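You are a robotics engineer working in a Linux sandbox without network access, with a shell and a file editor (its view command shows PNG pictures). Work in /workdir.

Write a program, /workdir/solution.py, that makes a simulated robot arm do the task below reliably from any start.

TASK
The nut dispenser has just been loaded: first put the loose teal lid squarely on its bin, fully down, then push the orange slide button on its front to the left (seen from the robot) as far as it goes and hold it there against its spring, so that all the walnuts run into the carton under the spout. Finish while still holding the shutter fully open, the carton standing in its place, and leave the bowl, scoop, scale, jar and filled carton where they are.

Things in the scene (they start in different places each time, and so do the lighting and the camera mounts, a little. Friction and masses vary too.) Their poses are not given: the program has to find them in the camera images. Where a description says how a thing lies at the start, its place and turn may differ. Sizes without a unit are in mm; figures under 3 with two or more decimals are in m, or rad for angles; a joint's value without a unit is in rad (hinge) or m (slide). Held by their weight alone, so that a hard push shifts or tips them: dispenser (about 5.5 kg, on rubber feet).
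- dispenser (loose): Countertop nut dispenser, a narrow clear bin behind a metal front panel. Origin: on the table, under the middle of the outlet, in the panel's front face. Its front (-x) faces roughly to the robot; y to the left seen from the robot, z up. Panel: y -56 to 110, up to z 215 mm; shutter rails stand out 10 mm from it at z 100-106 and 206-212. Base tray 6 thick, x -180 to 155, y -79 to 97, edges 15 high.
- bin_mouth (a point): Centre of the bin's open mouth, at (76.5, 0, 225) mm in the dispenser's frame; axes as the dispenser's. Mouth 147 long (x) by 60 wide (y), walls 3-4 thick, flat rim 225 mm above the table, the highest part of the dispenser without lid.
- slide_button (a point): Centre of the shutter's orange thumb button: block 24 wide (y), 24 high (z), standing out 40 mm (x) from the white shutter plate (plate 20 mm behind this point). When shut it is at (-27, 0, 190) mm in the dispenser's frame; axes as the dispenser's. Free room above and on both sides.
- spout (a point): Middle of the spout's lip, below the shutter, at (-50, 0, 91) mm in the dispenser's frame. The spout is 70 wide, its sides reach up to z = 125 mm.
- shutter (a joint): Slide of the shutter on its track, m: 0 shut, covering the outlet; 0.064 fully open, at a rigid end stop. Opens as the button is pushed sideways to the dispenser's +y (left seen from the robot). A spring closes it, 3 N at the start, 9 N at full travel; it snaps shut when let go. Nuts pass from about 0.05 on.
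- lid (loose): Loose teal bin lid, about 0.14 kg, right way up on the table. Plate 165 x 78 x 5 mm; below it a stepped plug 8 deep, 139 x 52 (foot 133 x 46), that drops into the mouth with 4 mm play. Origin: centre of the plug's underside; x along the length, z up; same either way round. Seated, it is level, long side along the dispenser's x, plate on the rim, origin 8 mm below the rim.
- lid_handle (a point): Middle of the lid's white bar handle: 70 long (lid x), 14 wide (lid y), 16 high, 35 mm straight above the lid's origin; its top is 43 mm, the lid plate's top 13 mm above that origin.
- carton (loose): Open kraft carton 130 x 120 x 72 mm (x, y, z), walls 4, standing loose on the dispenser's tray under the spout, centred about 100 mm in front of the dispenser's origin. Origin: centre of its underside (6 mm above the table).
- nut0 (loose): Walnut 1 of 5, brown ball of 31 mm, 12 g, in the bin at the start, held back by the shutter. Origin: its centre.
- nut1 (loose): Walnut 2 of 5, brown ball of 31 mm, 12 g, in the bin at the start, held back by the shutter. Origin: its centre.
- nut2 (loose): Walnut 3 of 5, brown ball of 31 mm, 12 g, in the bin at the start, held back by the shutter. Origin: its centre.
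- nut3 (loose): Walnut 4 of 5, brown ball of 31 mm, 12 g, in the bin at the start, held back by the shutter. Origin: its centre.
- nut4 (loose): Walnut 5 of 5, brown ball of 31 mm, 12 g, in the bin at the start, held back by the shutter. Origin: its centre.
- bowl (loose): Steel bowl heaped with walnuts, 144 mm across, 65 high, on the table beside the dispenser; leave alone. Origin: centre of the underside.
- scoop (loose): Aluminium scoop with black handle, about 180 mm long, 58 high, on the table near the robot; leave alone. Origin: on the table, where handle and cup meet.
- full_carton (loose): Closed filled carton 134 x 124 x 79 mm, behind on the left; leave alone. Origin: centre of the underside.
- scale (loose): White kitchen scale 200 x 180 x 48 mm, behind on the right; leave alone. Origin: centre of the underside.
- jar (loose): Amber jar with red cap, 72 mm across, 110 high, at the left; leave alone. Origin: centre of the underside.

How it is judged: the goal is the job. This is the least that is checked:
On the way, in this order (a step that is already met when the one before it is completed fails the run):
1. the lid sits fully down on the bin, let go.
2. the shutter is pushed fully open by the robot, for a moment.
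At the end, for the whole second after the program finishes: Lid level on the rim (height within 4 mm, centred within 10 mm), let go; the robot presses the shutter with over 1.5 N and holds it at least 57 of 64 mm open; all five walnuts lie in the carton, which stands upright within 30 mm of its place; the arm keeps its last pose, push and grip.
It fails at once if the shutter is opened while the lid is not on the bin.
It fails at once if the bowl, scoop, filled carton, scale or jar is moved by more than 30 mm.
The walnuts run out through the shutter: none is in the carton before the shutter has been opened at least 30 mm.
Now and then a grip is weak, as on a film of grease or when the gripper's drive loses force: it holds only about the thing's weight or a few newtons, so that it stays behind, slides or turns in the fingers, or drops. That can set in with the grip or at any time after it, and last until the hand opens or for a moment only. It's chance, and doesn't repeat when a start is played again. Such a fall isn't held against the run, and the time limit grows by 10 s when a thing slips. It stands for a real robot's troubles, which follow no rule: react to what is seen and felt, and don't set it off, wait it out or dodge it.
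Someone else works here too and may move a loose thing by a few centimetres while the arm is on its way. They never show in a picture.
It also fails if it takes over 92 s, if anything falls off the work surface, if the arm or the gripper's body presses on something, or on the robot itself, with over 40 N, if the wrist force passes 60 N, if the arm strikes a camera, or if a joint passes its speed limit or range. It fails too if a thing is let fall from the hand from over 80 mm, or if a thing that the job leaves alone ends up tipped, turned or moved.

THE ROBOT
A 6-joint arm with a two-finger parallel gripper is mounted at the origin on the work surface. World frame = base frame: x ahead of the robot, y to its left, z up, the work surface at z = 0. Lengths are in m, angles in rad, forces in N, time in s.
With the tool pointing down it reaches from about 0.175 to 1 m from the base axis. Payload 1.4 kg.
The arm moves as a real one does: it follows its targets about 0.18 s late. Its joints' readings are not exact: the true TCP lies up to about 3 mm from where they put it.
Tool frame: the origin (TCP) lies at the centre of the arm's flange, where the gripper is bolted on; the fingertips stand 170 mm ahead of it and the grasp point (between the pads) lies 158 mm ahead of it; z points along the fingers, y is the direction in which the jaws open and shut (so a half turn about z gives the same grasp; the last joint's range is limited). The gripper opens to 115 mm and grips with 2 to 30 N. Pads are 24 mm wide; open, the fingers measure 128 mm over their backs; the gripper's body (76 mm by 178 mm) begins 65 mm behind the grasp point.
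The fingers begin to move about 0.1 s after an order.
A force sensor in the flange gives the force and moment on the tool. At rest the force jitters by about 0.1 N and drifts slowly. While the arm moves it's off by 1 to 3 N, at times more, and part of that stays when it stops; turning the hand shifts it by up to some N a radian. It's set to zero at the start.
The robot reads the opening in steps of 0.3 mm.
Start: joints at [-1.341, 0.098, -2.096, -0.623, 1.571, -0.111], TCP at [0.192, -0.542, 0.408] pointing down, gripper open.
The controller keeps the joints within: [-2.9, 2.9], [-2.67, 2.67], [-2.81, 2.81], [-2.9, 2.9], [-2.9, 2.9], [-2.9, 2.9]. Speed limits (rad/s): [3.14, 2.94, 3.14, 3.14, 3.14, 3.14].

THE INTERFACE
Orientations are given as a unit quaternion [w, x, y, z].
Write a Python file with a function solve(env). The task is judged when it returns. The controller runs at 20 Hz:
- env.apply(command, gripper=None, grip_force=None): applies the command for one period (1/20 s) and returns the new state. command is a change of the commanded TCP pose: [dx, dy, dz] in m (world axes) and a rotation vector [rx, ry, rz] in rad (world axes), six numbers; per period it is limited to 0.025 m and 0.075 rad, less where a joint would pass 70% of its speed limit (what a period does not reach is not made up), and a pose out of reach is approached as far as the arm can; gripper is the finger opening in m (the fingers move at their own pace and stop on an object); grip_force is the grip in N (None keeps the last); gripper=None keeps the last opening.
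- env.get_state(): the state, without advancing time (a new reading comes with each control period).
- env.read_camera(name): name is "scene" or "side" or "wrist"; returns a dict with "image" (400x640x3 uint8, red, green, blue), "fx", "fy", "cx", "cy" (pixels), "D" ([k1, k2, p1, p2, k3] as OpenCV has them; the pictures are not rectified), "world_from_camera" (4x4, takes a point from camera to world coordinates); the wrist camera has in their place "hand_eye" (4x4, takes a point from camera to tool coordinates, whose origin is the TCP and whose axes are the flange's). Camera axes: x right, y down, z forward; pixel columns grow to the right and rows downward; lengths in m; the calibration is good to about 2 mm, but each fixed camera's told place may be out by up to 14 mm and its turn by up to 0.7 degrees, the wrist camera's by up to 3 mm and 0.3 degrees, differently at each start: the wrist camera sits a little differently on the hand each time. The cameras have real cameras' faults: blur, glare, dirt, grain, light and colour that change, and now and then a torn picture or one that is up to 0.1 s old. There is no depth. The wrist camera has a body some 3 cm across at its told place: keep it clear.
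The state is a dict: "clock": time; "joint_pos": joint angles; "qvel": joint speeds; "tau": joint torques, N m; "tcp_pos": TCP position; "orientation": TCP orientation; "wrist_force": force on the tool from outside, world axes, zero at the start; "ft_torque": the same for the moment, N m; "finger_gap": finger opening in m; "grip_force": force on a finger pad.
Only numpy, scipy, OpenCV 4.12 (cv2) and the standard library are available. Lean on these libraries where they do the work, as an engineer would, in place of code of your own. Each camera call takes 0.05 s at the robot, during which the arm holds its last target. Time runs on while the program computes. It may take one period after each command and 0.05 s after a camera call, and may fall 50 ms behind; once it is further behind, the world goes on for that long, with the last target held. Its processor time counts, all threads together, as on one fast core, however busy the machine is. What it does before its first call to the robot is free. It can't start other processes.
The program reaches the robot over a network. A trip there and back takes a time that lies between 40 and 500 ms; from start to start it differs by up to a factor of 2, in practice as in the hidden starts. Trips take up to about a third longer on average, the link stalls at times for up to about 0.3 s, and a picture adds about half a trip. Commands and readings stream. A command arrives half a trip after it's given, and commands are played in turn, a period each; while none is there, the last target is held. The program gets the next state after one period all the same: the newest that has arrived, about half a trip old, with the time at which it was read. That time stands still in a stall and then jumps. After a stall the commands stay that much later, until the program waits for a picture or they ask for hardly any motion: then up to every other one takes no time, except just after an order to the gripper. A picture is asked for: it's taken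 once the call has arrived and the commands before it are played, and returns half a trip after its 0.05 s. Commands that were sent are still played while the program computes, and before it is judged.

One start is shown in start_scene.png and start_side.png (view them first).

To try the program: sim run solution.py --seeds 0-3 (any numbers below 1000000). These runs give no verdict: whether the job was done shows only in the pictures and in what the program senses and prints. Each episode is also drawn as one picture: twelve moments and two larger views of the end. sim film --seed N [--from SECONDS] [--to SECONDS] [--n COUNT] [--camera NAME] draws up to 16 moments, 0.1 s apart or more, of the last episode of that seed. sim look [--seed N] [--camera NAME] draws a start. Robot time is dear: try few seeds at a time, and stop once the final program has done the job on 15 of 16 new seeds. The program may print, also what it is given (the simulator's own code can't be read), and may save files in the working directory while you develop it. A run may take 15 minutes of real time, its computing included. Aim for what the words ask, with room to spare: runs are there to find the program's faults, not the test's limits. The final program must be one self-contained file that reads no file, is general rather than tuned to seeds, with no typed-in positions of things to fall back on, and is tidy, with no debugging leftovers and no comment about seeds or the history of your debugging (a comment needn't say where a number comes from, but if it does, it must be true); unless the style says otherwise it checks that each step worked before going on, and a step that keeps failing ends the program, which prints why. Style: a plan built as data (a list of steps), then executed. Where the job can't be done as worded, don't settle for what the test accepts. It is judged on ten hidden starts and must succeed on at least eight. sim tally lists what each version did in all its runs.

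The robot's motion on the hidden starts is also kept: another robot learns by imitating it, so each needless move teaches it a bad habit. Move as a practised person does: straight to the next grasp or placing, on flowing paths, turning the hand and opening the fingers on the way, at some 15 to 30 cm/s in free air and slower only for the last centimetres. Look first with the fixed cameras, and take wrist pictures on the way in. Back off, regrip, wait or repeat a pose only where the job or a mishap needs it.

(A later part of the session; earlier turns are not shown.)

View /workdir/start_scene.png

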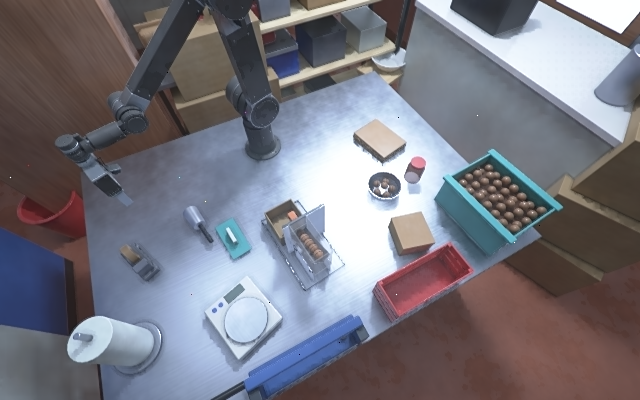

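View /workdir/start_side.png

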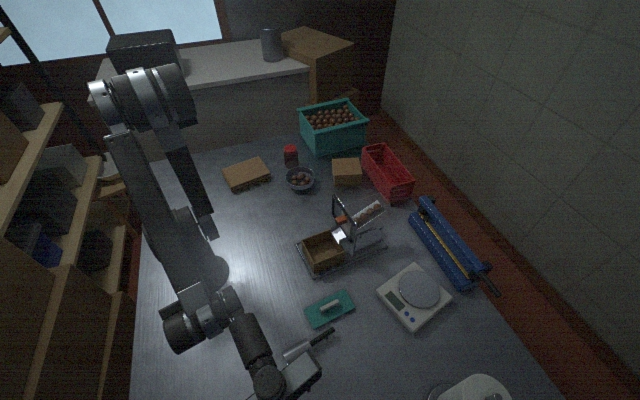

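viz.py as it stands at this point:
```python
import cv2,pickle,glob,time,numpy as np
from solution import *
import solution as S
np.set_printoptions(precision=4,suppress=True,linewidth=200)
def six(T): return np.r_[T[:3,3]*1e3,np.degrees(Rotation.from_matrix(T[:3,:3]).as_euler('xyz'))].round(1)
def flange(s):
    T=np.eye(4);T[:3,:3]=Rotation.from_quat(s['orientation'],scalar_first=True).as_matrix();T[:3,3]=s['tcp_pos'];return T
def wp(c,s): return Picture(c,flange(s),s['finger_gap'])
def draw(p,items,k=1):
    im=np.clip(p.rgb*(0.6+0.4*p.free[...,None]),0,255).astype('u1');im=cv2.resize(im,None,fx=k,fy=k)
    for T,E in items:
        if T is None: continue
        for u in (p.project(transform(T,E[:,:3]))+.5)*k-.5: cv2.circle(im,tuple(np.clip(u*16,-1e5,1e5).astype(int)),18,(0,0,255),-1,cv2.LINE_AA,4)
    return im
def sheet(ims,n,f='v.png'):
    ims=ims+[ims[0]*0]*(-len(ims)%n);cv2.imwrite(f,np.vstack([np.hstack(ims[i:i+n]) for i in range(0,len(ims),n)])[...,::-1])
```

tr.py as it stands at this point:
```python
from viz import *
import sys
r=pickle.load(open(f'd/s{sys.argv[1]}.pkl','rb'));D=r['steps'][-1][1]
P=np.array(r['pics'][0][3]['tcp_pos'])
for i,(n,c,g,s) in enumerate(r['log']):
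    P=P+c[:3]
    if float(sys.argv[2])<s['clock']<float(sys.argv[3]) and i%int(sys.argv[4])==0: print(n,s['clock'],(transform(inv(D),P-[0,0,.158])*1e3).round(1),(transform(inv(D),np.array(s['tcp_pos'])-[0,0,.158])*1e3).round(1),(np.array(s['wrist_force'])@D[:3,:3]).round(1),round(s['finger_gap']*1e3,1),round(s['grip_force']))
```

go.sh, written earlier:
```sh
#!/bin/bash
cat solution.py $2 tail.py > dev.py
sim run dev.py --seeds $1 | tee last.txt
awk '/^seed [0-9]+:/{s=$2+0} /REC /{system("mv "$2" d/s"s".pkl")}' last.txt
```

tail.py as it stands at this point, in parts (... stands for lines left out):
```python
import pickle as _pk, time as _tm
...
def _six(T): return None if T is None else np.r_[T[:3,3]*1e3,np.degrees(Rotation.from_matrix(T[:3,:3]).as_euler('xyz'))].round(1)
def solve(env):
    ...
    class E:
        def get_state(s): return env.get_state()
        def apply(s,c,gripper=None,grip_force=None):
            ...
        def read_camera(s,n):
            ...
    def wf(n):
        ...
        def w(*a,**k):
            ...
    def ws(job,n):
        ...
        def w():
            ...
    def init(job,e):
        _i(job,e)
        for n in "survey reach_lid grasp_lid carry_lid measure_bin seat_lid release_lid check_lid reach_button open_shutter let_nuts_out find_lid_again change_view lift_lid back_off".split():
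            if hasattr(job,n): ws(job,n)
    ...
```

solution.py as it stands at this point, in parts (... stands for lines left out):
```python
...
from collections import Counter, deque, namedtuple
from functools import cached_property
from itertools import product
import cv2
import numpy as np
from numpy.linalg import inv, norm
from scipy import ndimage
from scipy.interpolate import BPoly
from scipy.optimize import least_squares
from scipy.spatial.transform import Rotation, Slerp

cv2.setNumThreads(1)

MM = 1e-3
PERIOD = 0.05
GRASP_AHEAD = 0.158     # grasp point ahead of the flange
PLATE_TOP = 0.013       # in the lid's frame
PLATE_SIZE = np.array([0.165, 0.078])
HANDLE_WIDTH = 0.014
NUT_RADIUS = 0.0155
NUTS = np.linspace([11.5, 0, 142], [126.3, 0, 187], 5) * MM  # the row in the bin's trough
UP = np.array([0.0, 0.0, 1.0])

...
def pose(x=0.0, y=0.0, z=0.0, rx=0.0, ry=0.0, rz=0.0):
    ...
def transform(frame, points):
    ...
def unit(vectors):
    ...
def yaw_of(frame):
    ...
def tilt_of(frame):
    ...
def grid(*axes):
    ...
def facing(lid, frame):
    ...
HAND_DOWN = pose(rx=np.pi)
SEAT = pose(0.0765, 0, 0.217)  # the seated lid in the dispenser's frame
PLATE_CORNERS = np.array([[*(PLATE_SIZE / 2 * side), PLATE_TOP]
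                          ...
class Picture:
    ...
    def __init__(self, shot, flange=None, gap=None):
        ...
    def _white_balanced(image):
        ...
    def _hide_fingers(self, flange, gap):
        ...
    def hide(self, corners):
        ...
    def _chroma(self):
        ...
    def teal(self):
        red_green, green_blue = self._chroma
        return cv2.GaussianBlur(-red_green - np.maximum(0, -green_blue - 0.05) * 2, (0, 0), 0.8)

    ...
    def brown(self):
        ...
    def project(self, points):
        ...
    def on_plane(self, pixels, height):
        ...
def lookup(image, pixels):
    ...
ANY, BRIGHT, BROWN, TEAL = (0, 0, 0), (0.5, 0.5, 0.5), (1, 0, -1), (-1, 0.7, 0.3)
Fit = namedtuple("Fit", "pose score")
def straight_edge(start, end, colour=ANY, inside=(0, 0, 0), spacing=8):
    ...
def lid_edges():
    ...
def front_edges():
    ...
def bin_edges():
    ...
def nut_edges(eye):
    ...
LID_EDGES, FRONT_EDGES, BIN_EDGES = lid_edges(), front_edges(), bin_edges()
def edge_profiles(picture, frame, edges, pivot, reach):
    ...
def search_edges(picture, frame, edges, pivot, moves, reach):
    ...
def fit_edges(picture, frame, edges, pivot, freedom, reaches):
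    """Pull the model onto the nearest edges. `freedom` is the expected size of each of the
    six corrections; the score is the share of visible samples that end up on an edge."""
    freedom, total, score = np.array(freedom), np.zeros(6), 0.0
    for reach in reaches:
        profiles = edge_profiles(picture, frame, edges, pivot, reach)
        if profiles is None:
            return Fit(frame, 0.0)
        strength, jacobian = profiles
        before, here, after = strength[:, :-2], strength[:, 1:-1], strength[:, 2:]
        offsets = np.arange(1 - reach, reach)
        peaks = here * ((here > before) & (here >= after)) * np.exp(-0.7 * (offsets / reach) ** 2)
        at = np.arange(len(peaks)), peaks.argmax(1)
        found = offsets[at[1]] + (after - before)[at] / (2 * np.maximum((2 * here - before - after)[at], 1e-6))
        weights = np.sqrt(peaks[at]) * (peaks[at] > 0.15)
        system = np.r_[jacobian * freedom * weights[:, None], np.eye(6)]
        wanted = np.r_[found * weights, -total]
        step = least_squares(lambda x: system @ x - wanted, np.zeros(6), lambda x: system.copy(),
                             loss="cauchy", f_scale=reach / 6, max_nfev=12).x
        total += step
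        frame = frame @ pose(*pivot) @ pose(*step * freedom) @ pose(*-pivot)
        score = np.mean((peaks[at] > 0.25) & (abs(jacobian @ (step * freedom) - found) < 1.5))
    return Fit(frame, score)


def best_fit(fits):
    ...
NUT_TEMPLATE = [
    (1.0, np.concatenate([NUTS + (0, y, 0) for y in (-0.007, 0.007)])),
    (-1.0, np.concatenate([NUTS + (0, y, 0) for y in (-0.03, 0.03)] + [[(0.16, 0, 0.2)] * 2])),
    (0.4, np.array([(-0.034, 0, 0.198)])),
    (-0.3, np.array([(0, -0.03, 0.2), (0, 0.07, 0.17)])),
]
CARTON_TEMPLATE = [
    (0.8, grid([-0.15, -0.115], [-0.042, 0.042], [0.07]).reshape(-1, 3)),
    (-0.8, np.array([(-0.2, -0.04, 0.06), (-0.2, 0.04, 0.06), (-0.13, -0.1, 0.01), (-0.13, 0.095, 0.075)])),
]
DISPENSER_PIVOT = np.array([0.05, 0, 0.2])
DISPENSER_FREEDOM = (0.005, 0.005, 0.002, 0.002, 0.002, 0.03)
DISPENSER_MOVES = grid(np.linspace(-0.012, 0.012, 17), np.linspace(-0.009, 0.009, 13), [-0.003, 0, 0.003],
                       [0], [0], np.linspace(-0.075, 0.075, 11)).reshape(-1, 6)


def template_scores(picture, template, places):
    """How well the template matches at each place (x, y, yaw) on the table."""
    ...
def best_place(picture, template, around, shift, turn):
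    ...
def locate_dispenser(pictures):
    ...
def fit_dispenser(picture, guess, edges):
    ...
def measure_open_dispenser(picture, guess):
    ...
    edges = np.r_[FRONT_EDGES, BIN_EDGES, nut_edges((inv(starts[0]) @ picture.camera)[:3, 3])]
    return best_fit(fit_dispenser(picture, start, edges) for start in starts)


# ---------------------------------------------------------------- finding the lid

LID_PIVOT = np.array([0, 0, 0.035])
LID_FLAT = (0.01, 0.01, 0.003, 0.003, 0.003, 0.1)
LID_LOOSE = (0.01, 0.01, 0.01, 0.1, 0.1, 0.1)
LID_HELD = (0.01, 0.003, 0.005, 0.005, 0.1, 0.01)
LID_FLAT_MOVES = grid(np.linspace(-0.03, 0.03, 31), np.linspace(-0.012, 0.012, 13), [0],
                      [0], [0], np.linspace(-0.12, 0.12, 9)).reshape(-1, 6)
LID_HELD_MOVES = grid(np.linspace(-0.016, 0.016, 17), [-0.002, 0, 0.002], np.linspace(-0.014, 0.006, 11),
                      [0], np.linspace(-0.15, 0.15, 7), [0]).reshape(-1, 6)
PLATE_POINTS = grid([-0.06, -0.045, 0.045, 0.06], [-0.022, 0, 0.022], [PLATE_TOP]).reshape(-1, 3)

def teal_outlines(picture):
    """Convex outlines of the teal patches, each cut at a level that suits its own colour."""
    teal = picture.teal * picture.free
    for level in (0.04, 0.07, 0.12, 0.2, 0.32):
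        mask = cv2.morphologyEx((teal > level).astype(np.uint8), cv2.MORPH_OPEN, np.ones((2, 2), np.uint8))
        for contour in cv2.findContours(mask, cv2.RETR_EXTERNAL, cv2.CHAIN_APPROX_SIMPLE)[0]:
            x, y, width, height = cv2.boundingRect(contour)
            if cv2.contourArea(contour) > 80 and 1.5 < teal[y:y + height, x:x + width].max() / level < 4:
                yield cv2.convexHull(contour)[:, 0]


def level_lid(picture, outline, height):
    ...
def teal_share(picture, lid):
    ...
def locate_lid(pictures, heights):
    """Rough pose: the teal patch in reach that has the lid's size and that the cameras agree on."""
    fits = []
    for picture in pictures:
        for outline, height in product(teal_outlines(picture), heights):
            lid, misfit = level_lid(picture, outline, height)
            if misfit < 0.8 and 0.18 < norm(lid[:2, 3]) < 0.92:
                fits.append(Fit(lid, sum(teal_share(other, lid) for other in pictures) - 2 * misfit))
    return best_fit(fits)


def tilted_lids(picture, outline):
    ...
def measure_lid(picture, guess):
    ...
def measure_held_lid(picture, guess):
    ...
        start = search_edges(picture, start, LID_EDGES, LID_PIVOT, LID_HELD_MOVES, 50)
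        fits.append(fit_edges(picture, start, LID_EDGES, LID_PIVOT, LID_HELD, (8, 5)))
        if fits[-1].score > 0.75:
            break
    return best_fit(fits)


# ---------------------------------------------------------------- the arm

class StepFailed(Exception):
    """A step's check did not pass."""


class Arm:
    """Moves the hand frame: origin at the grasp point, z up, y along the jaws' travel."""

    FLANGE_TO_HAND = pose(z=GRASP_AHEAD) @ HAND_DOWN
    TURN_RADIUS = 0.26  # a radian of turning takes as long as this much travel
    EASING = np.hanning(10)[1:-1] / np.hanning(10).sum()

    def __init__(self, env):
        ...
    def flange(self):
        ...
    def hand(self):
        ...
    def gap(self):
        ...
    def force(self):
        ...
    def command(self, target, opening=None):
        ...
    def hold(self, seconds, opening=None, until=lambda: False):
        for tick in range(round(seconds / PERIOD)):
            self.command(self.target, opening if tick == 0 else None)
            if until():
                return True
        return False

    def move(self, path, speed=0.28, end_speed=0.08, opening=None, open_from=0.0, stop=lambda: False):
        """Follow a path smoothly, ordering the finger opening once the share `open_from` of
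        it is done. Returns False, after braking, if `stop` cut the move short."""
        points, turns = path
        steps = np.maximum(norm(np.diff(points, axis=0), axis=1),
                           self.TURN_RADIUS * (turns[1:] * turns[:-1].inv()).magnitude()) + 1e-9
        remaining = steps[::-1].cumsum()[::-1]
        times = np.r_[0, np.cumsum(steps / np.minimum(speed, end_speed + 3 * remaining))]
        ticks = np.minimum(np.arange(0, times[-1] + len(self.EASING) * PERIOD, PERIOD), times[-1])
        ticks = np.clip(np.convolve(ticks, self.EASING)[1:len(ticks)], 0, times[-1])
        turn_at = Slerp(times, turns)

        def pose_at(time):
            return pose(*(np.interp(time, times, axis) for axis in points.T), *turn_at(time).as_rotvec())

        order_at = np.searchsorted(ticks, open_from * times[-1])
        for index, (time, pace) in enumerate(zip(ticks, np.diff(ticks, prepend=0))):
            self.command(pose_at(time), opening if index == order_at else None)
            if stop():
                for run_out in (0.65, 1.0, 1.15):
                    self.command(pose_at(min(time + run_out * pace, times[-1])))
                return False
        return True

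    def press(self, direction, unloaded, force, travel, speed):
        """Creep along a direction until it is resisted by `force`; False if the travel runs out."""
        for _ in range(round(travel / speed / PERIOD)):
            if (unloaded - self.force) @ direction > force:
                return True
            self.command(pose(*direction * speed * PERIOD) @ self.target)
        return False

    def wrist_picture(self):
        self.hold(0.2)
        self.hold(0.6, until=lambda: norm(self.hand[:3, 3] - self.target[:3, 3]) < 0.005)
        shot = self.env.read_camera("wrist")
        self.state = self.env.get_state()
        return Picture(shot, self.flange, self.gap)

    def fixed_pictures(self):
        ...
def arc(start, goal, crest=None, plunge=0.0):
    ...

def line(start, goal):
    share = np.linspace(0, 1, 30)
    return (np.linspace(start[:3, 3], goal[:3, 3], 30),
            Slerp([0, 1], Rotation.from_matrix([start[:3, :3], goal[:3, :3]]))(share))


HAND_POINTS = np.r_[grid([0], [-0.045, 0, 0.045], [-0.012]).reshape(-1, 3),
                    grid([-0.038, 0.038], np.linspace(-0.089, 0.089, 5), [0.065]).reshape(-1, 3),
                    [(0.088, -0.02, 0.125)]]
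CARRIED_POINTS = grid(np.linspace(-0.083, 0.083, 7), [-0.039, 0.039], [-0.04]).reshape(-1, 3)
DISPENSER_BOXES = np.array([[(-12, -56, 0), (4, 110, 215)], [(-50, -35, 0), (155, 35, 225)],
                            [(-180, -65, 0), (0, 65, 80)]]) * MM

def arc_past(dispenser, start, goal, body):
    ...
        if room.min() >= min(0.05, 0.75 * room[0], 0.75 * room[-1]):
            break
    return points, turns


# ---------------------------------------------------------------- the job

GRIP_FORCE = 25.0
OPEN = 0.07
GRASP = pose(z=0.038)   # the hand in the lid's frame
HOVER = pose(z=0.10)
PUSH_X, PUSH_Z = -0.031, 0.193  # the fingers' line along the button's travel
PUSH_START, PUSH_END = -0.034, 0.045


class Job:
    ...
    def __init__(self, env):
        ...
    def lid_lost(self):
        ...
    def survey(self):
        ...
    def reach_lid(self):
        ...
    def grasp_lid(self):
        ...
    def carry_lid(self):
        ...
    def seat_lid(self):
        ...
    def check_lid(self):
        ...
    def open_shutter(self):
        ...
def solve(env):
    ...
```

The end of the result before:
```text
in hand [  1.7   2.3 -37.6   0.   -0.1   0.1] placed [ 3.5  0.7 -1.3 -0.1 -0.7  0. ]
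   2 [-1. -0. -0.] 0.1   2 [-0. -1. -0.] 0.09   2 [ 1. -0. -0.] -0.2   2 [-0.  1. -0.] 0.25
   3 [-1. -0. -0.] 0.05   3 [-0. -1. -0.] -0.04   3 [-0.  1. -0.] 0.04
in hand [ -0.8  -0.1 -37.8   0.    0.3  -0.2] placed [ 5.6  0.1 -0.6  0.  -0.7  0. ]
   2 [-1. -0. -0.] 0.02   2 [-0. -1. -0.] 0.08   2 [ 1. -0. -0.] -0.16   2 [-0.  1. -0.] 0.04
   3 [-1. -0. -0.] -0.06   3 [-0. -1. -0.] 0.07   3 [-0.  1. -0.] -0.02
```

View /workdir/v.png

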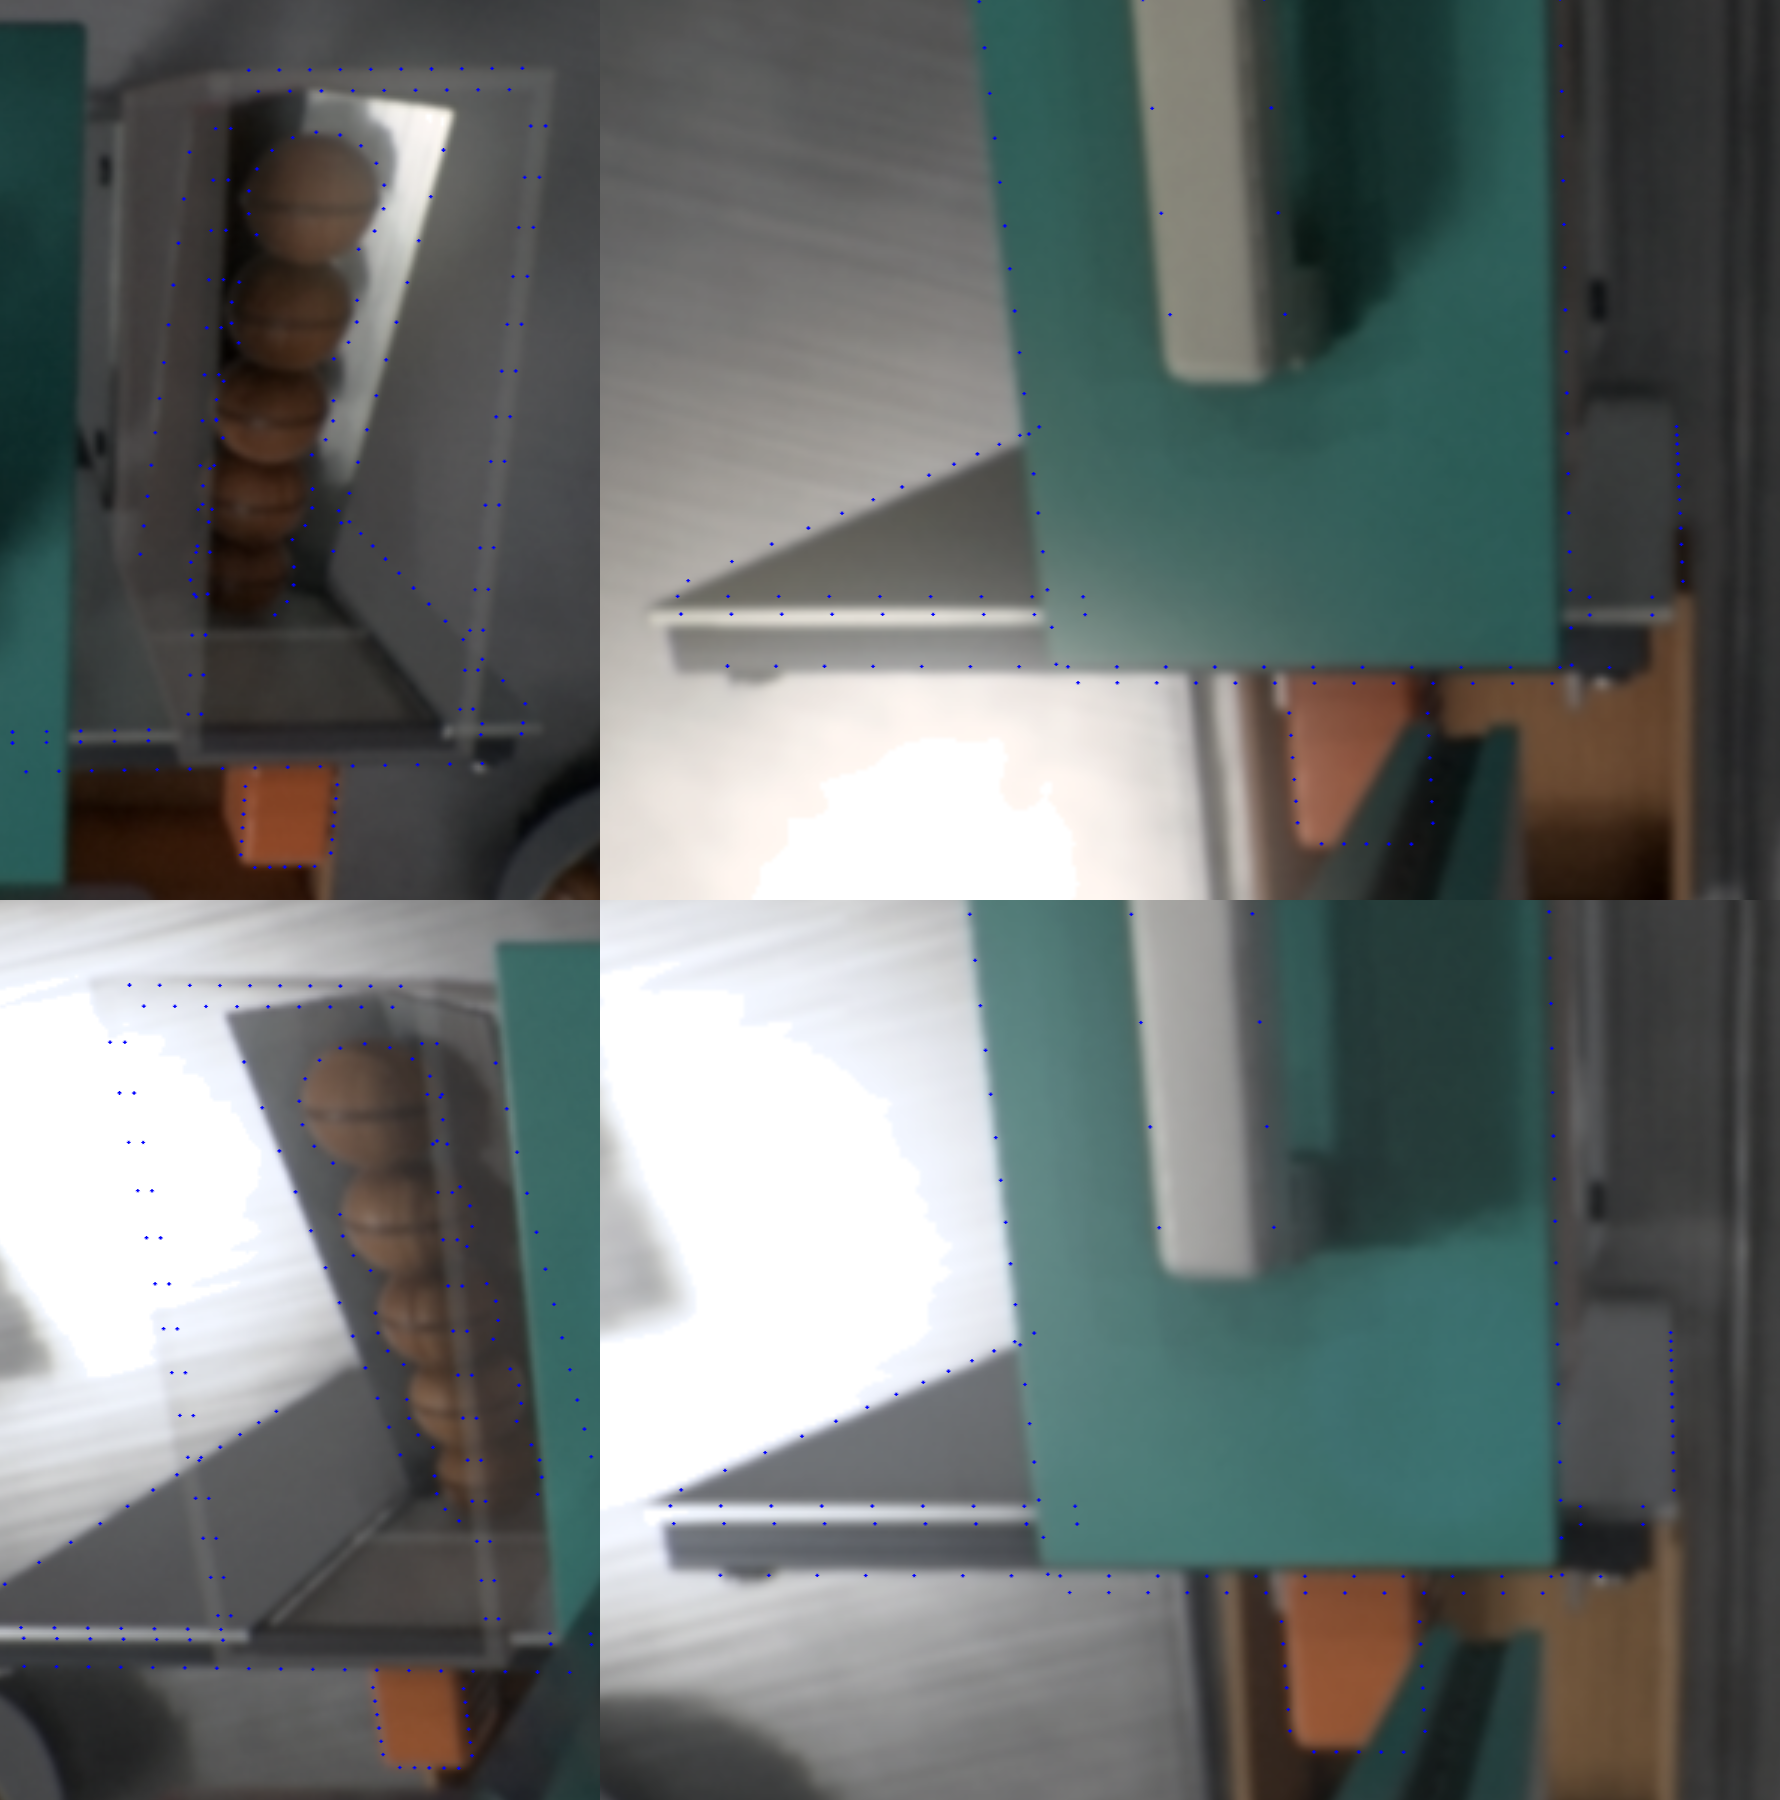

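```bash
cd /workdir; cat > tr.py <<'E'
from viz import *
import sys
r=pickle.load(open(f'd/s{sys.argv[1]}.pkl','rb'));D=r['steps'][-1][1]
T=flange(r['pics'][0][3])
for i,(n,c,g,s) in enumerate(r['log']):
    T[:3,3]+=c[:3];T[:3,:3]=pose(0,0,0,*c[3:])[:3,:3]@T[:3,:3]
    if float(sys.argv[2])<s['clock']<float(sys.argv[3]) and i%int(sys.argv[4])==0: print(n[:6],round(s['clock'],2),six(inv(D)@T@Arm.FLANGE_TO_HAND),six(inv(D)@flange(s)@Arm.FLANGE_TO_HAND),(np.array(s['wrist_force'])@D[:3,:3]).round(1),round(s['finger_gap']*1e3,1),round(s['grip_force']))
E
python3 tr.py 2 7.2 11.3 2
```

```text
carry_ 7.22 [  61.3 -138.7  307.5    0.     0.5    1.6] [  16.9 -228.1  288.8    0.1    0.4   10.9] [-0.2  1.3 -1.9] 13.9 25
carry_ 7.33 [  68.8 -123.5  308.8    0.     0.5    0.7] [  30.  -201.9  297.4    0.     0.3    7.8] [-2.   1.  -1.9] 13.9 25
carry_ 7.42 [  74.  -113.   309.4    0.     0.5    0.4] [  42.2 -177.6  303.1    0.     0.3    5.2] [-0.7 -1.  -2.4] 13.9 25
carry_ 7.53 [  76.7 -107.6  309.6    0.     0.5    0.4] [  53.6 -154.9  307.     0.     0.3    3.1] [ 0.8  1.8 -0.3] 13.9 25
carry_ 7.62 [  77.5 -106.   309.6    0.     0.5    0.4] [  62.8 -136.2  309.1    0.     0.4    1.6] [-0.1  0.8 -1.5] 13.9 25
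carry_ 7.72 [  77.5 -105.9  309.6    0.     0.5    0.4] [  69.5 -122.3  310.     0.     0.4    0.9] [-0.4  0.5 -3. ] 13.9 25
carry_ 7.82 [  77.5 -105.9  309.6    0.     0.5    0.4] [  73.6 -113.9  310.2    0.     0.4    0.6] [-0.9  1.  -1.4] 13.9 25
carry_ 7.92 [  77.5 -105.9  309.6    0.     0.5    0.4] [  75.9 -109.1  310.1    0.     0.5    0.5] [-0.3  0.5 -1.8] 13.9 25
seat_l 8.46 [  77.5 -105.7  309.6    0.     0.5    0.4] [  77.6 -106.1  310.1   -0.     0.5    0.4] [-0.1  1.  -1.8] 13.9 25
seat_l 8.56 [  77.6 -101.7  309.5    0.     0.5    0.4] [  77.6 -106.   310.    -0.     0.5    0.4] [-0.2  0.6 -1.8] 13.9 25
seat_l 8.65 [ 77.8 -89.5 309.    0.    0.4   0.4] [  77.6 -106.   310.    -0.     0.5    0.4] [-0.1  0.6 -1.8] 13.9 25
seat_l 8.76 [ 78.3 -71.  307.5   0.    0.3   0.3] [  77.7 -105.7  310.1   -0.     0.5    0.4] [-0.2  0.4 -2.1] 13.9 25
seat_l 8.86 [ 78.8 -51.2 304.6   0.    0.1   0.2] [  77.7 -103.2  310.    -0.     0.5    0.3] [-0.4 -0.  -1.5] 13.9 25
seat_l 8.96 [ 79.3 -31.8 300.1   0.   -0.1   0.1] [ 78.  -95.1 310.   -0.    0.4   0.3] [-1.2 -0.1 -2.4] 13.9 25
seat_l 9.06 [ 79.6 -16.6 294.    0.   -0.2   0.1] [ 78.9 -80.4 309.6  -0.    0.2   0.3] [ 0.1 -0.1 -0.8] 13.9 25
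seat_l 9.16 [ 79.7  -6.7 287.1   0.   -0.3   0.1] [ 79.2 -61.7 307.3  -0.    0.    0.3] [ 0.3 -0.4 -2.5] 13.9 25
seat_l 9.25 [ 79.7  -1.5 279.8   0.   -0.3   0.1] [ 79.5 -44.2 303.7  -0.   -0.1   0.3] [ 0.2  1.9 -2. ] 13.9 25
seat_l 9.36 [ 79.6  -0.1 273.4   0.   -0.3   0.1] [ 79.8 -26.1 298.2   0.   -0.2   0.2] [ 0.   1.8 -0.3] 13.9 25
seat_l 9.46 [ 79.6  -0.1 268.5   0.   -0.3   0.1] [ 79.9 -13.5 291.8   0.   -0.3   0.2] [ 0.5  1.4 -0.7] 13.9 25
seat_l 9.55 [ 79.6  -0.1 264.9   0.   -0.3   0.1] [ 79.8  -6.1 285.1   0.   -0.3   0.2] [ 0.   1.4 -1.8] 13.9 25
seat_l 9.62 [ 79.7  -0.1 262.1   0.   -0.3   0.1] [ 79.7  -3.1 280.3   0.   -0.3   0.1] [-0.5  1.1 -1.7] 13.9 25
seat_l 9.75 [ 79.7  -0.1 260.2   0.   -0.3   0.1] [ 79.6  -1.  272.2   0.   -0.3   0.1] [ 0.   0.9 -1.4] 13.9 25
seat_l 9.86 [ 79.7  -0.1 259.2   0.   -0.3   0.1] [ 79.7  -0.7 267.7   0.   -0.3   0. ] [ 0.   1.2 -2.1] 13.9 25
seat_l 9.95 [ 79.7  -0.1 258.7   0.   -0.3   0.1] [ 79.7  -0.6 265.7   0.   -0.3   0. ] [-0.5  1.  -2.1] 13.9 25
seat_l 10.06 [ 79.7  -0.1 258.7   0.   -0.3   0.1] [ 80.1  -0.4 264.2   0.   -0.4   0. ] [-0.2  1.  -0.9] 13.9 25
seat_l 10.16 [ 79.7  -0.1 257.5   0.   -0.3   0.1] [ 80.   -0.3 262.1   0.   -0.4   0. ] [-0.3  1.2 -1.7] 13.9 25
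seat_l 10.26 [ 79.7  -0.1 256.3   0.   -0.3   0.1] [ 79.8  -0.2 260.3   0.   -0.4   0. ] [-0.2  0.4 -1.6] 13.9 25
seat_l 10.35 [ 79.6  -0.1 255.1   0.   -0.3   0.1] [ 79.8  -0.1 259.5   0.   -0.4   0.1] [-0.4  1.  -1.8] 13.9 25
seat_l 10.46 [ 79.6  -0.1 253.9   0.   -0.3   0.1] [ 80.   -0.  259.1   0.   -0.4   0.1] [-0.2  0.9 -1.5] 13.9 25
seat_l 10.55 [ 79.6  -0.1 252.7   0.   -0.3   0.1] [ 80.   -0.  258.3   0.   -0.4   0.1] [-0.3  1.1 -1.6] 13.9 25
seat_l 10.66 [ 79.6  -0.1 251.5   0.   -0.3   0.1] [ 80.1  -0.  257.2   0.   -0.4   0.1] [-1.2  1.3  3. ] 13.9 25
seat_l 10.76 [ 79.6  -0.1 250.3   0.   -0.3   0.1] [ 80.4  -0.  256.6   0.   -0.5   0.1] [-0.6  0.8  3.3] 13.9 25
seat_l 10.86 [ 79.6  -0.1 249.7   0.   -0.3   0.1] [ 80.9   0.  256.2   0.   -0.6   0.1] [-4.2  0.4 10.6] 13.9 25
seat_l 10.96 [ 79.6  -0.1 249.7   0.   -0.3   0.1] [ 81.5   0.  256.1   0.   -0.8   0.1] [-4.5  0.2 12.3] 13.9 25
seat_l 11.06 [ 79.6  -0.1 249.7   0.   -0.3   0.1] [ 82.1   0.1 256.1   0.   -0.9   0.1] [-5.9  0.  15.8] 13.9 25
seat_l 11.16 [ 79.6  -0.1 249.7   0.   -0.3   0.1] [ 82.    0.1 254.8   0.   -0.9   0.1] [-0.4  1.4 -0.6] 15.7 0
check_ 11.24 [ 79.6  -0.1 249.9   0.   -0.3   0.1] [ 80.2   0.  251.3   0.   -0.5   0.1] [-0.6  0.8  0.7] 26.2 0
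```

```bash
cd /workdir; python3 - <<'E'
s=open('solution.py').read()
def rep(a,b):
    global s
    assert s.count(a)==1,a
    s=s.replace(a,b)
rep('''        system = np.r_[jacobian * freedom * weights[:, None], np.eye(6)]
        wanted = np.r_[found * weights, -total]
        step = least_squares(lambda x: system @ x - wanted, np.zeros(6), lambda x: system.copy(),
                             loss="cauchy", f_scale=reach / 6, max_nfev=12).x
        total += step
''','''        system = np.r_[jacobian * freedom * weights[:, None], np.eye(6)]
        wanted = np.r_[found * weights, np.zeros(6)]
        step = least_squares(lambda x: system @ x - wanted, np.zeros(6), lambda x: system.copy(),
                             loss="cauchy", f_scale=reach / 6, max_nfev=12).x
''')
rep("freedom, total, score = np.array(freedom), np.zeros(6), 0.0","score = 0.0")
rep("(0.005, 0.005, 0.002, 0.002, 0.002, 0.03)","(0.005, 0.005, 0.001, 0, 0, 0.03)")
rep("(0.01, 0.01, 0.003, 0.003, 0.003, 0.1)","(0.01, 0.01, 0.003, 0, 0, 0.1)")
rep("(0.01, 0.003, 0.005, 0.005, 0.1, 0.01)","(0.01, 0.003, 0.005, 0, 0.1, 0.01)")
rep("return cv2.GaussianBlur(-red_green - np.maximum(0, -green_blue - 0.05) * 2, (0, 0), 0.8)","return cv2.GaussianBlur(-red_green - np.maximum(0, -green_blue - 0.05) * 2, (0, 0), 0.8) * self.free")
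rep("teal = picture.teal * picture.free","teal = picture.teal")
rep('''fits.append(Fit(lid, sum(teal_share(other, lid) for other in pictures) - 2 * misfit))''','''agreement = sum(teal_share(other, lid) for other in pictures)
                fits.append(Fit(lid, agreement - 2 * misfit - 0.3 * (height > 0)))''')
rep('''

# ---------------------------------------------------------------- the arm

class StepFailed(Exception):
    """A step's check did not pass."""

''','''

def handle_is_up(picture, lid):
    handle, plate = (np.median(lookup(picture.teal, picture.project(transform(lid, points))))
                     for points in (np.linspace((-0.025, 0, 0.04), (0.025, 0, 0.04), 7), PLATE_POINTS))
    return handle < 0.6 * plate


def measure_placed_lid(picture, guess):
    return fit_edges(picture, measure_lid(picture, guess).pose, LID_EDGES, LID_PIVOT, LID_LOOSE, (10, 5))


def measure_closed_dispenser(picture, guess, lid):
    """Exact pose of the dispenser's front, starting from its last pose and from the lid's."""
    picture.hide(transform(lid, PLATE_CORNERS * 1.03))
    under_lid = pose(*(lid @ inv(SEAT))[:2, 3], guess[2, 3], rz=yaw_of(lid))
    return best_fit(fit_dispenser(picture, start, FRONT_EDGES) for start in (guess, under_lid))


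def nuts_in_bin(picture, dispenser):
    """Whether a fixed camera sees brown in the trough; the seated lid takes out the camera's offset."""
    steps = np.linspace(-0.036, 0.036, 19)
    shifts = grid(steps, steps, [0]).reshape(-1, 1, 3)
    plate = transform(dispenser @ SEAT, LID_EDGES[:, :3] * 0.93)
    cover = np.clip(lookup(picture.teal, picture.project(plate + shifts)), 0, 0.3).mean(1)
    shift = shifts[np.argsort(cover)[-5:]].mean(0)
    return lookup(picture.brown, picture.project(transform(dispenser, NUTS[:3]) + shift)).max() > 0.3


# ---------------------------------------------------------------- the arm
''')
a=s.index("    def press(self");b=s.index("    def wrist_picture")
s=s[:b]+'''    def ease_off(self, direction):
        """Take back the target's lead over the hand, which would go on building up force."""
        lead = (self.target - self.hand)[:3, 3] @ direction
        self.command(pose(*-direction * np.clip(lead - 0.0005, 0, 0.02)) @ self.target)

'''+s[b:]
s=s[:s.index("HAND_POINTS = ")]+'''HAND_POINTS = np.r_[grid([0], [-0.043, 0, 0.043], [-0.012]).reshape(-1, 3),
                    grid([-0.038, 0, 0.038], np.linspace(-0.089, 0.089, 5), [0.065, 0.11, 0.155]).reshape(-1, 3),
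                    grid([0.06, 0.088], [-0.036, -0.005], [0.122]).reshape(-1, 3)]  # fingers, body, camera
LID_POINTS = grid(np.linspace(-0.083, 0.083, 9), [-0.039, 0, 0.039], [0]).reshape(-1, 3)
DISPENSER_BOXES = np.array([[(-12, -56, 0), (4, 110, 215)], [(-50, -35, 0), (155, 35, 225)],
                            [(-170, -62, 0), (0, 62, 80)]]) * MM  # panel, bin with spout, carton


def clearance(dispenser, points):
    """The least distance from each set of points to the dispenser."""
    local = transform(inv(dispenser), points)
    return np.min([norm(local - np.clip(local, *box), axis=-1).min(-1) for box in DISPENSER_BOXES], 0)


def arc_past(dispenser, start, goal, body, plunge=0.0):
    """The lowest arc on which the body's points keep clear of the dispenser."""
    ends = start, goal @ pose(z=plunge)
    needed = np.minimum(0.05, [0.7 * clearance(dispenser, transform(end, body)) for end in ends])
    for lift in np.arange(0, 0.3, 0.03):
        crest = max(end[2, 3] for end in ends) + lift
        points, turns = arc(*ends, crest)
        room = clearance(dispenser, points[:, None] + body @ turns.as_matrix().transpose(0, 2, 1))
        from_ends = norm(points[:, None, :2] - points[[0, -1], :2], axis=2)
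        if np.all(room >= np.minimum(0.05, (needed + 0.15 * from_ends).min(1)) - 1e-4):
            break
    return arc(start, goal, crest, plunge)


GRASP = pose(z=0.038)  # the hand in the lid's frame
HOVER = 0.062          # the hand's distance from its grasp for the last look at the lid
LEANS = sorted(product((0, -0.15, 0.15, -0.3, 0.3, -0.45, 0.45), (0, -0.25, 0.25, -0.5, 0.5)),
               key=lambda lean: 2 * abs(lean[0]) + abs(lean[1]))


def choose_grasp(lid, dispenser):
    """The hand's pose on the handle, leaning only as much as clearing the dispenser takes,
    the lid's pose in the hand once the jaws have squared it, and the clearance."""
    options = []
    for (roll, pitch), half_turn in product(LEANS, (0, np.pi)):
        hand = facing(lid, dispenser) @ pose(rz=half_turn) @ GRASP @ pose(rx=roll) @ pose(ry=pitch)
        if hand[:3, 0] @ dispenser[:3, 0] > -0.5 and tilt_of(hand) < 0.8:
            swept = np.r_[HAND_POINTS, HAND_POINTS + UP * HOVER]
            options.append((hand, inv(GRASP @ pose(ry=pitch)), clearance(dispenser, transform(hand, swept))))
            if options[-1][2] > 0.01:
                break
    return max(options, key=lambda option: option[2], default=(None, None, 0.0))


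# ---------------------------------------------------------------- the job

OPEN, RELEASED = 0.07, 0.04  # finger openings
PUSH_X, PUSH_Z = -0.031, 0.193  # the shut fingers' line along the button's travel
PUSH_START, PUSH_END = -0.034, 0.045
STOP_FORCE = 4.0  # push on the shutter's end stop, beyond the spring's force


class StepFailed(Exception):
    """A step's check did not pass."""


class LidLost(StepFailed):
    """The lid has left the fingers."""


class Job:
    """The steps, and what they have found out so far."""

    def __init__(self, env):
        self.arm = Arm(env)
        self.dispenser = self.lid = self.lid_in_hand = self.spring_force = None
        self.lid_is_measured = False
        self.hover = HOVER
        self.view_side = None

    def lid_lost(self):
        return self.arm.gap < HANDLE_WIDTH - 0.005

    def require_lid(self):
        if self.lid_lost():
            raise LidLost("the lid slipped out of the fingers")

    def loaded_hand(self):
        return np.r_[HAND_POINTS, transform(self.lid_in_hand, LID_POINTS)]

    def by_button(self, y):
        """The hand on the button's line. The held lid showed where the camera sees the jaws' middle."""
        return self.dispenser @ pose(PUSH_X, y - self.lid_in_hand[1, 3], PUSH_Z)

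    # Steps

    def survey(self):
        pictures = self.arm.fixed_pictures()
        dispenser, lid = locate_dispenser(pictures), locate_lid(pictures, [0.0])
        if dispenser.score < 0.35:
            raise StepFailed("the dispenser is not in sight")
        if lid.score < 0.1:
            raise StepFailed("the lid is not in sight")
        self.dispenser, self.lid = dispenser.pose, lid.pose

    def reach_lid(self):
        arm = self.arm
        above = choose_grasp(self.lid, self.dispenser)[0] @ pose(z=self.hover)
        while clearance(self.dispenser, transform(above, HAND_POINTS)) < 0.01:
            above = pose(z=0.02) @ above
        arm.move(arc_past(self.dispenser, arm.target, above, HAND_POINTS), opening=OPEN)
        for _ in range(2):
            picture = arm.wrist_picture()
            lid = measure_lid(picture, self.lid)
            if lid.score > 0.6 and handle_is_up(picture, lid.pose):
                if choose_grasp(lid.pose, self.dispenser)[2] < 0.003:
                    raise StepFailed("the hand cannot get at the lid's handle")
                self.lid, self.hover = lid.pose, HOVER
                return
        raise StepFailed("no lid with its handle up lies under the hand")

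    def grasp_lid(self):
        arm = self.arm
        grasp, self.lid_in_hand, _ = choose_grasp(self.lid, self.dispenser)
        unloaded = arm.force
        if not arm.move(arc_past(self.dispenser, arm.target, grasp, HAND_POINTS, plunge=0.03), speed=0.15,
                        end_speed=0.03, stop=lambda: norm(arm.force - unloaded) > 12):
            raise StepFailed("the hand met something")
        arm.hold(1.5, opening=0.0, until=lambda: arm.gap < HANDLE_WIDTH + 0.002)
        arm.hold(0.1)
        if self.lid_lost() or arm.gap > HANDLE_WIDTH + 0.007:
            raise StepFailed("the fingers missed the handle")
        self.view_side = 1 if (inv(self.dispenser) @ grasp)[1, 3] > -0.02 else -1

    def carry_lid(self):
        """Bring the lid up beside the bin, where the wrist camera sees past it."""
        arm, body = self.arm, self.loaded_hand()
        view = self.dispenser @ pose(0.07, 0.13 * self.view_side, 0.267 - body[:, 2].min())
        arm.move(arc_past(self.dispenser, arm.target, view, body), stop=self.lid_lost)
        self.require_lid()

    def measure_bin(self):
        """Measure the lid and the bin in one picture, so that the camera's offset cancels."""
        for _ in range(2):
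            picture = self.arm.wrist_picture()
            self.require_lid()
            lid = measure_held_lid(picture, self.arm.hand @ self.lid_in_hand)
            picture.hide(transform(lid.pose, PLATE_CORNERS * 1.04))
            dispenser = measure_open_dispenser(picture, self.dispenser)
            if lid.score > 0.6 and dispenser.score > 0.4:
                self.lid_in_hand, self.dispenser = inv(self.arm.hand) @ lid.pose, dispenser.pose
                return
        raise StepFailed("the lid and the bin could not be measured")

    def seat_lid(self):
        arm, seat = self.arm, self.dispenser @ SEAT
        unloaded = arm.force
        path = arc_past(self.dispenser, arm.target, seat @ inv(self.lid_in_hand), self.loaded_hand(), plunge=0.018)
        if arm.move(path, speed=0.2, end_speed=0.01,
                    stop=lambda: self.lid_lost() or (arm.force - unloaded)[2] > 8):
            arm.press(-UP, arm.force, force=3.5, travel=0.012, speed=0.012)
        arm.ease_off(-UP)
        offset = (arm.hand @ self.lid_in_hand - seat)[:3, 3]
        if norm(offset[:2]) > 0.03:
            self.require_lid()
        if offset[2] > 0.004 and not self.lid_lost():
            lid = measure_held_lid(arm.wrist_picture(), arm.hand @ self.lid_in_hand)
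            if not is_seated(lid.pose, self.dispenser) and not self.lid_lost():
                raise StepFailed("the lid stopped short of its seat")

    def release_lid(self):
        arm = self.arm
        if not arm.hold(1.5, opening=RELEASED, until=lambda: arm.gap > HANDLE_WIDTH + 0.003):
            raise StepFailed("the fingers did not open")

    def check_lid(self):
        """Look at the lid and the button on the way from one to the other."""
        arm = self.arm
        arm.move(arc(arm.target, self.dispenser @ pose(0.0, PUSH_START, 0.295), crest=0.31), speed=0.2)
        for _ in range(2):
            picture = arm.wrist_picture()
            lid = measure_placed_lid(picture, self.dispenser @ SEAT)
            dispenser = measure_closed_dispenser(picture, self.dispenser, facing(lid.pose, self.dispenser))
            if dispenser.score > 0.55:
                self.dispenser = dispenser.pose
            if lid.score > 0.6 and is_seated(lid.pose, self.dispenser):
                return
        raise StepFailed("the lid is not fully down on the bin")

    def reach_button(self):
        arm = self.arm
        unloaded = arm.force
        if not arm.move(arc(arm.target, self.by_button(PUSH_START), plunge=0.055), speed=0.18, end_speed=0.05,
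                        opening=0.0, stop=lambda: norm(arm.force - unloaded) > 12):
            raise StepFailed("the hand met something")

    def open_shutter(self):
        arm, left = self.arm, self.dispenser[:3, 1]
        unloaded, end = arm.force, self.by_button(PUSH_END)
        if not arm.move(line(arm.target, end), speed=0.08, end_speed=0.012,
                        stop=lambda: (unloaded - arm.force) @ left > 17):
            raise StepFailed("the shutter is blocked")
        self.spring_force = arm.force
        at_stop = arm.press(left, self.spring_force, STOP_FORCE, travel=0.012, speed=0.006)
        arm.ease_off(left)
        if not at_stop:
            raise StepFailed("the shutter's end stop was not felt")

    def let_nuts_out(self):
        """Keep a light push on the end stop while the walnuts run."""
        arm, left = self.arm, self.dispenser[:3, 1]
        for _ in range(round(1.6 / PERIOD)):
            shortfall = STOP_FORCE - (self.spring_force - arm.force) @ left
            arm.command(pose(*left * np.clip(0.0004 * shortfall, -0.002, 0.002) * PERIOD) @ arm.target)
        if shortfall > STOP_FORCE + 4 or (self.by_button(PUSH_END) - arm.hand)[:3, 3] @ left > 0.004:
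            raise StepFailed("the shutter is not held fully open")

    def check_bin(self):
        if nuts_in_bin(Picture(self.arm.env.read_camera("side")), self.dispenser):
            raise StepFailed("walnuts are still in the bin")

    # Remedies

    def find_lid_again(self):
        arm = self.arm
        if arm.target[2, 3] < 0.25:
            arm.move(line(arm.target, pose(z=0.27 - arm.target[2, 3]) @ arm.target), opening=OPEN)
        arm.hold(0.1, opening=OPEN)
        lid = locate_lid([arm.wrist_picture()] + arm.fixed_pictures(), np.linspace(0, 0.24, 13))
        if lid.score > 0.1:
            self.lid = lid.pose
        self.hover = HOVER + 0.04

    def follow_lid(self):
        """A lid that slipped as the lift began lies where it was; any other has to be looked for."""
        if norm((self.arm.hand @ self.lid_in_hand - self.lid)[:3, 3]) > 0.1:
            self.find_lid_again()

    def withdraw(self):
        self.arm.ease_off(-UP)
        self.arm.hold(0.3, opening=OPEN)
        self.arm.move(line(self.arm.target, self.arm.target @ pose(z=HOVER)))

    def change_view(self):
        self.view_side *= -1

    def lift_lid(self):
        self.arm.move(line(self.arm.target, pose(z=0.035) @ self.arm.target))

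    def back_off(self):
        """Let the shutter close gently."""
        past_start = (inv(self.dispenser) @ self.arm.target)[1, 3] - PUSH_START
        self.arm.move(line(self.arm.target, self.arm.target @ pose(0, -past_start, 0.005)), speed=0.1)


# ---------------------------------------------------------------- the plan

# When a step's check fails, its remedy is run and the plan goes on from the step `resume`.
Step = namedtuple("Step", "name remedy resume")
PLAN = [
    Step("survey", None, "survey"),
    Step("reach_lid", "find_lid_again", "reach_lid"),
    Step("grasp_lid", "withdraw", "reach_lid"),
    Step("carry_lid", "follow_lid", "reach_lid"),
    Step("measure_bin", "change_view", "carry_lid"),
    Step("seat_lid", "lift_lid", "carry_lid"),
    Step("release_lid", None, "release_lid"),
    Step("check_lid", "find_lid_again", "reach_lid"),
    Step("reach_button", None, "check_lid"),
    Step("open_shutter", "back_off", "check_lid"),
    Step("let_nuts_out", "back_off", "check_lid"),
    Step("check_bin", None, "let_nuts_out"),
]
AFTER_LID_LOST = "follow_lid", "reach_lid"
MAX_FAILURES = 4


def solve(env):
    job, failures = Job(env), Counter()
    names = [step.name for step in PLAN]
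    index = 0
    while index < len(PLAN):
        step = PLAN[index]
        try:
            getattr(job, step.name)()
            index += 1
        except StepFailed as failure:
            failures[step.name] += 1
            print(f"{step.name}: {failure}")
            if failures[step.name] == MAX_FAILURES:
                print(f"Giving up: {step.name} failed {MAX_FAILURES} times.")
                return
            remedy, resume = AFTER_LID_LOST if isinstance(failure, LidLost) else (step.remedy, step.resume)
            if remedy:
                getattr(job, remedy)()
            index = names.index(resume)
    print("Done: the lid is seated, the shutter is held open and the bin is empty.")
'''
rep("        self.lid_is_measured = False\n","")
rep("PLATE_TOP = 0.013 ","GRIP_FORCE = 25.0\nPLATE_TOP = 0.013 ")
rep('''def nuts_in_bin(''','''def is_seated(lid, dispenser):
    """A lid beyond the plug's play that also tilts is resting on the plug's step."""
    error = inv(dispenser @ SEAT) @ lid
    off_centre, tilt = abs(error[:2, 3]).max(), tilt_of(error)
    return off_centre < 0.007 and -0.007 < error[2, 3] < 0.0035 and tilt < (0.02 if off_centre > 0.004 else 0.04)


def nuts_in_bin(''')
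rep('''opening=None, open_from=0.0, stop=lambda: False):
        """Follow a path smoothly, ordering the finger opening once the share `open_from` of
        it is done. Returns False, after braking, if `stop` cut the move short."""''','''opening=None, stop=lambda: False):
        """Follow a path smoothly, setting the finger opening on the way.
        Returns False, after braking, if `stop` cut the move short."""''')
rep("        order_at = np.searchsorted(ticks, open_from * times[-1])\n","")
rep("index == order_at","index == 0")
open('solution.py','w').write(s)
E
sed -i 's/lift_lid back_off/lift_lid back_off withdraw follow_lid/' tail.py; ./go.sh 3-6
```

```text
seed 3: ran (20.45 s, 0.31 s of it while the program computed)
  peaks (forces smoothed over 0.04 s; joint_speed as a share of its limit): {'wrist_N': 22.75, 'joint_speed': 0.3}; upsets: ['lid was moved 25 mm at 3.2 s']
  printed:
    0.0 survey
         locate_dispenser [563.3  -7.    0.    0.    0.    4.8] 1.08
         locate_lid [370.5 280.3   0.    0.    0.  158.6] 1.96
    0.5 reach_lid
         measure_lid [342.8 308.4   0.3   0.    0.  159.3] 0.95
    4.64 grasp_lid
    6.59 carry_lid
    8.84 measure_bin
         measure_held_lid [621.7 129.  266.3  -0.    0.4   4.8] 1.0
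         measure_open_dispenser [555.8  -0.4  -1.1   0.    0.    3. ] 0.53
    9.47 seat_lid
    11.76 release_lid
    12.07 check_lid
         measure_lid [634.1   4.6 215.3   0.    0.    3. ] 0.94
         measure_placed_lid [634.    4.7 215.1   0.2   0.1   3. ] 0.94
         measure_closed_dispenser [553.7   1.4  -1.7   0.    0.    3.1] 0.89
    13.65 reach_button
    14.85 open_shutter
    17.25 let_nuts_out
         nuts_in_bin False
    Done: the lid is seated, the shutter is held open and the bin is empty.
    REC d/r_1799216912098557076.pkl
seed 4: ran (20.44 s, 0.23 s of it while the program computed)
  peaks (forces smoothed over 0.04 s; joint_speed as a share of its limit): {'wrist_N': 19.67, 'joint_speed': 0.27}
  printed:
    0.0 survey
         locate_dispenser [513.7  -3.    0.    0.    0.  -12.6] 0.97
         locate_lid [427.6 315.9   0.    0.    0.   25. ] 1.96
    0.48 reach_lid
         measure_lid [431.2 334.8  -4.    0.    0.   27.1] 0.96
    4.89 grasp_lid
    6.74 carry_lid
    8.88 measure_bin
         measure_held_lid [608.9 109.5 266.3   0.   -0.4 -12.4] 0.97
         measure_open_dispenser [523.6   4.9  -3.6   0.    0.  -13.3] 0.65
    9.51 seat_lid
    11.85 release_lid
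    12.14 check_lid
         measure_lid [599.3 -11.7 211.9   0.    0.  -13.3] 0.95
         measure_placed_lid [599.4 -11.6 211.7   0.2   0.3 -13.2] 0.98
         measure_closed_dispenser [520.6   6.2  -6.    0.    0.  -12.9] 0.97
    13.7 reach_button
    14.9 open_shutter
    17.26 let_nuts_out
         nuts_in_bin False
    Done: the lid is seated, the shutter is held open and the bin is empty.
    REC d/r_1799216912724174788.pkl
seed 5: ran (19.81 s, 0.29 s of it while the program computed)
  peaks (forces smoothed over 0.04 s; joint_speed as a share of its limit): {'wrist_N': 22.03, 'joint_speed': 0.21}
  printed:
    0.0 survey
         locate_dispenser [549.7  98.7   0.    0.    0.   -6.9] 1.14
         locate_lid [ 504.7 -364.5    0.     0.     0.   138.5] 1.96
    0.68 reach_lid
         measure_lid [ 504.7 -360.9   -4.4    0.     0.   138.4] 0.97
    3.33 grasp_lid
    5.24 carry_lid
    7.49 measure_bin
         measure_held_lid [602.9 -39.8 267.3  -0.   -0.1  -7. ] 0.97
         measure_open_dispenser [549.4 101.2  -1.    0.    0.   -6.4] 0.62
    8.2 seat_lid
    10.81 release_lid
    11.16 check_lid
         measure_lid [627.6  93.3 212.5   0.    0.   -6.5] 0.92
         measure_placed_lid [627.6  93.3 212.5   0.   -0.3  -6.5] 0.92
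         measure_closed_dispenser [548.3 101.9  -4.3   0.    0.   -6.5] 0.89
    12.83 reach_button
    14.03 open_shutter
    16.48 let_nuts_out
         nuts_in_bin False
    Done: the lid is seated, the shutter is held open and the bin is empty.
    REC d/r_1799216910867561020.pkl
seed 6: ran (19.98 s, 0.25 s of it while the program computed)
  peaks (forces smoothed over 0.04 s; joint_speed as a share of its limit): {'wrist_N': 17.95, 'joint_speed': 0.36}
  printed:
    0.0 survey
         locate_dispenser [578.3  10.7   0.    0.    0.   -8.4] 0.89
         locate_lid [ 389.4 -359.5    0.     0.     0.    35.1] 1.97
    0.49 reach_lid
         measure_lid [ 373.9 -359.4   -0.1    0.     0.    34.7] 0.99
    3.55 grasp_lid
    5.36 carry_lid
    7.65 measure_bin
         measure_held_lid [ 627.7 -129.3  267.3   -0.     0.2   -8.3] 1.0
         measure_open_dispenser [568.6  11.5   3.    0.    0.  -11.5] 0.57
    8.26 seat_lid
    10.75 release_lid
    11.07 check_lid
         measure_lid [645.8  -3.2 216.5   0.    0.  -11.7] 0.98
         measure_placed_lid [645.8  -3.  216.2   0.3   0.3 -11.6] 0.98
         measure_closed_dispenser [568.2   8.9   2.4   0.    0.  -11.7] 0.87
    12.65 reach_button
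    13.8 open_shutter
    16.8 let_nuts_out
         nuts_in_bin False
    Done: the lid is seated, the shutter is held open and the bin is empty.
    REC d/r_1799216913529824636.pkl
seed 3 drawn, picture: /workdir/pics/film_10_3.png
seed 4 drawn, picture: /workdir/pics/film_10_4.png
seed 5 drawn, picture: /workdir/pics/film_10_5.png
seed 6 drawn, picture: /workdir/pics/film_10_6.png
4 run
```

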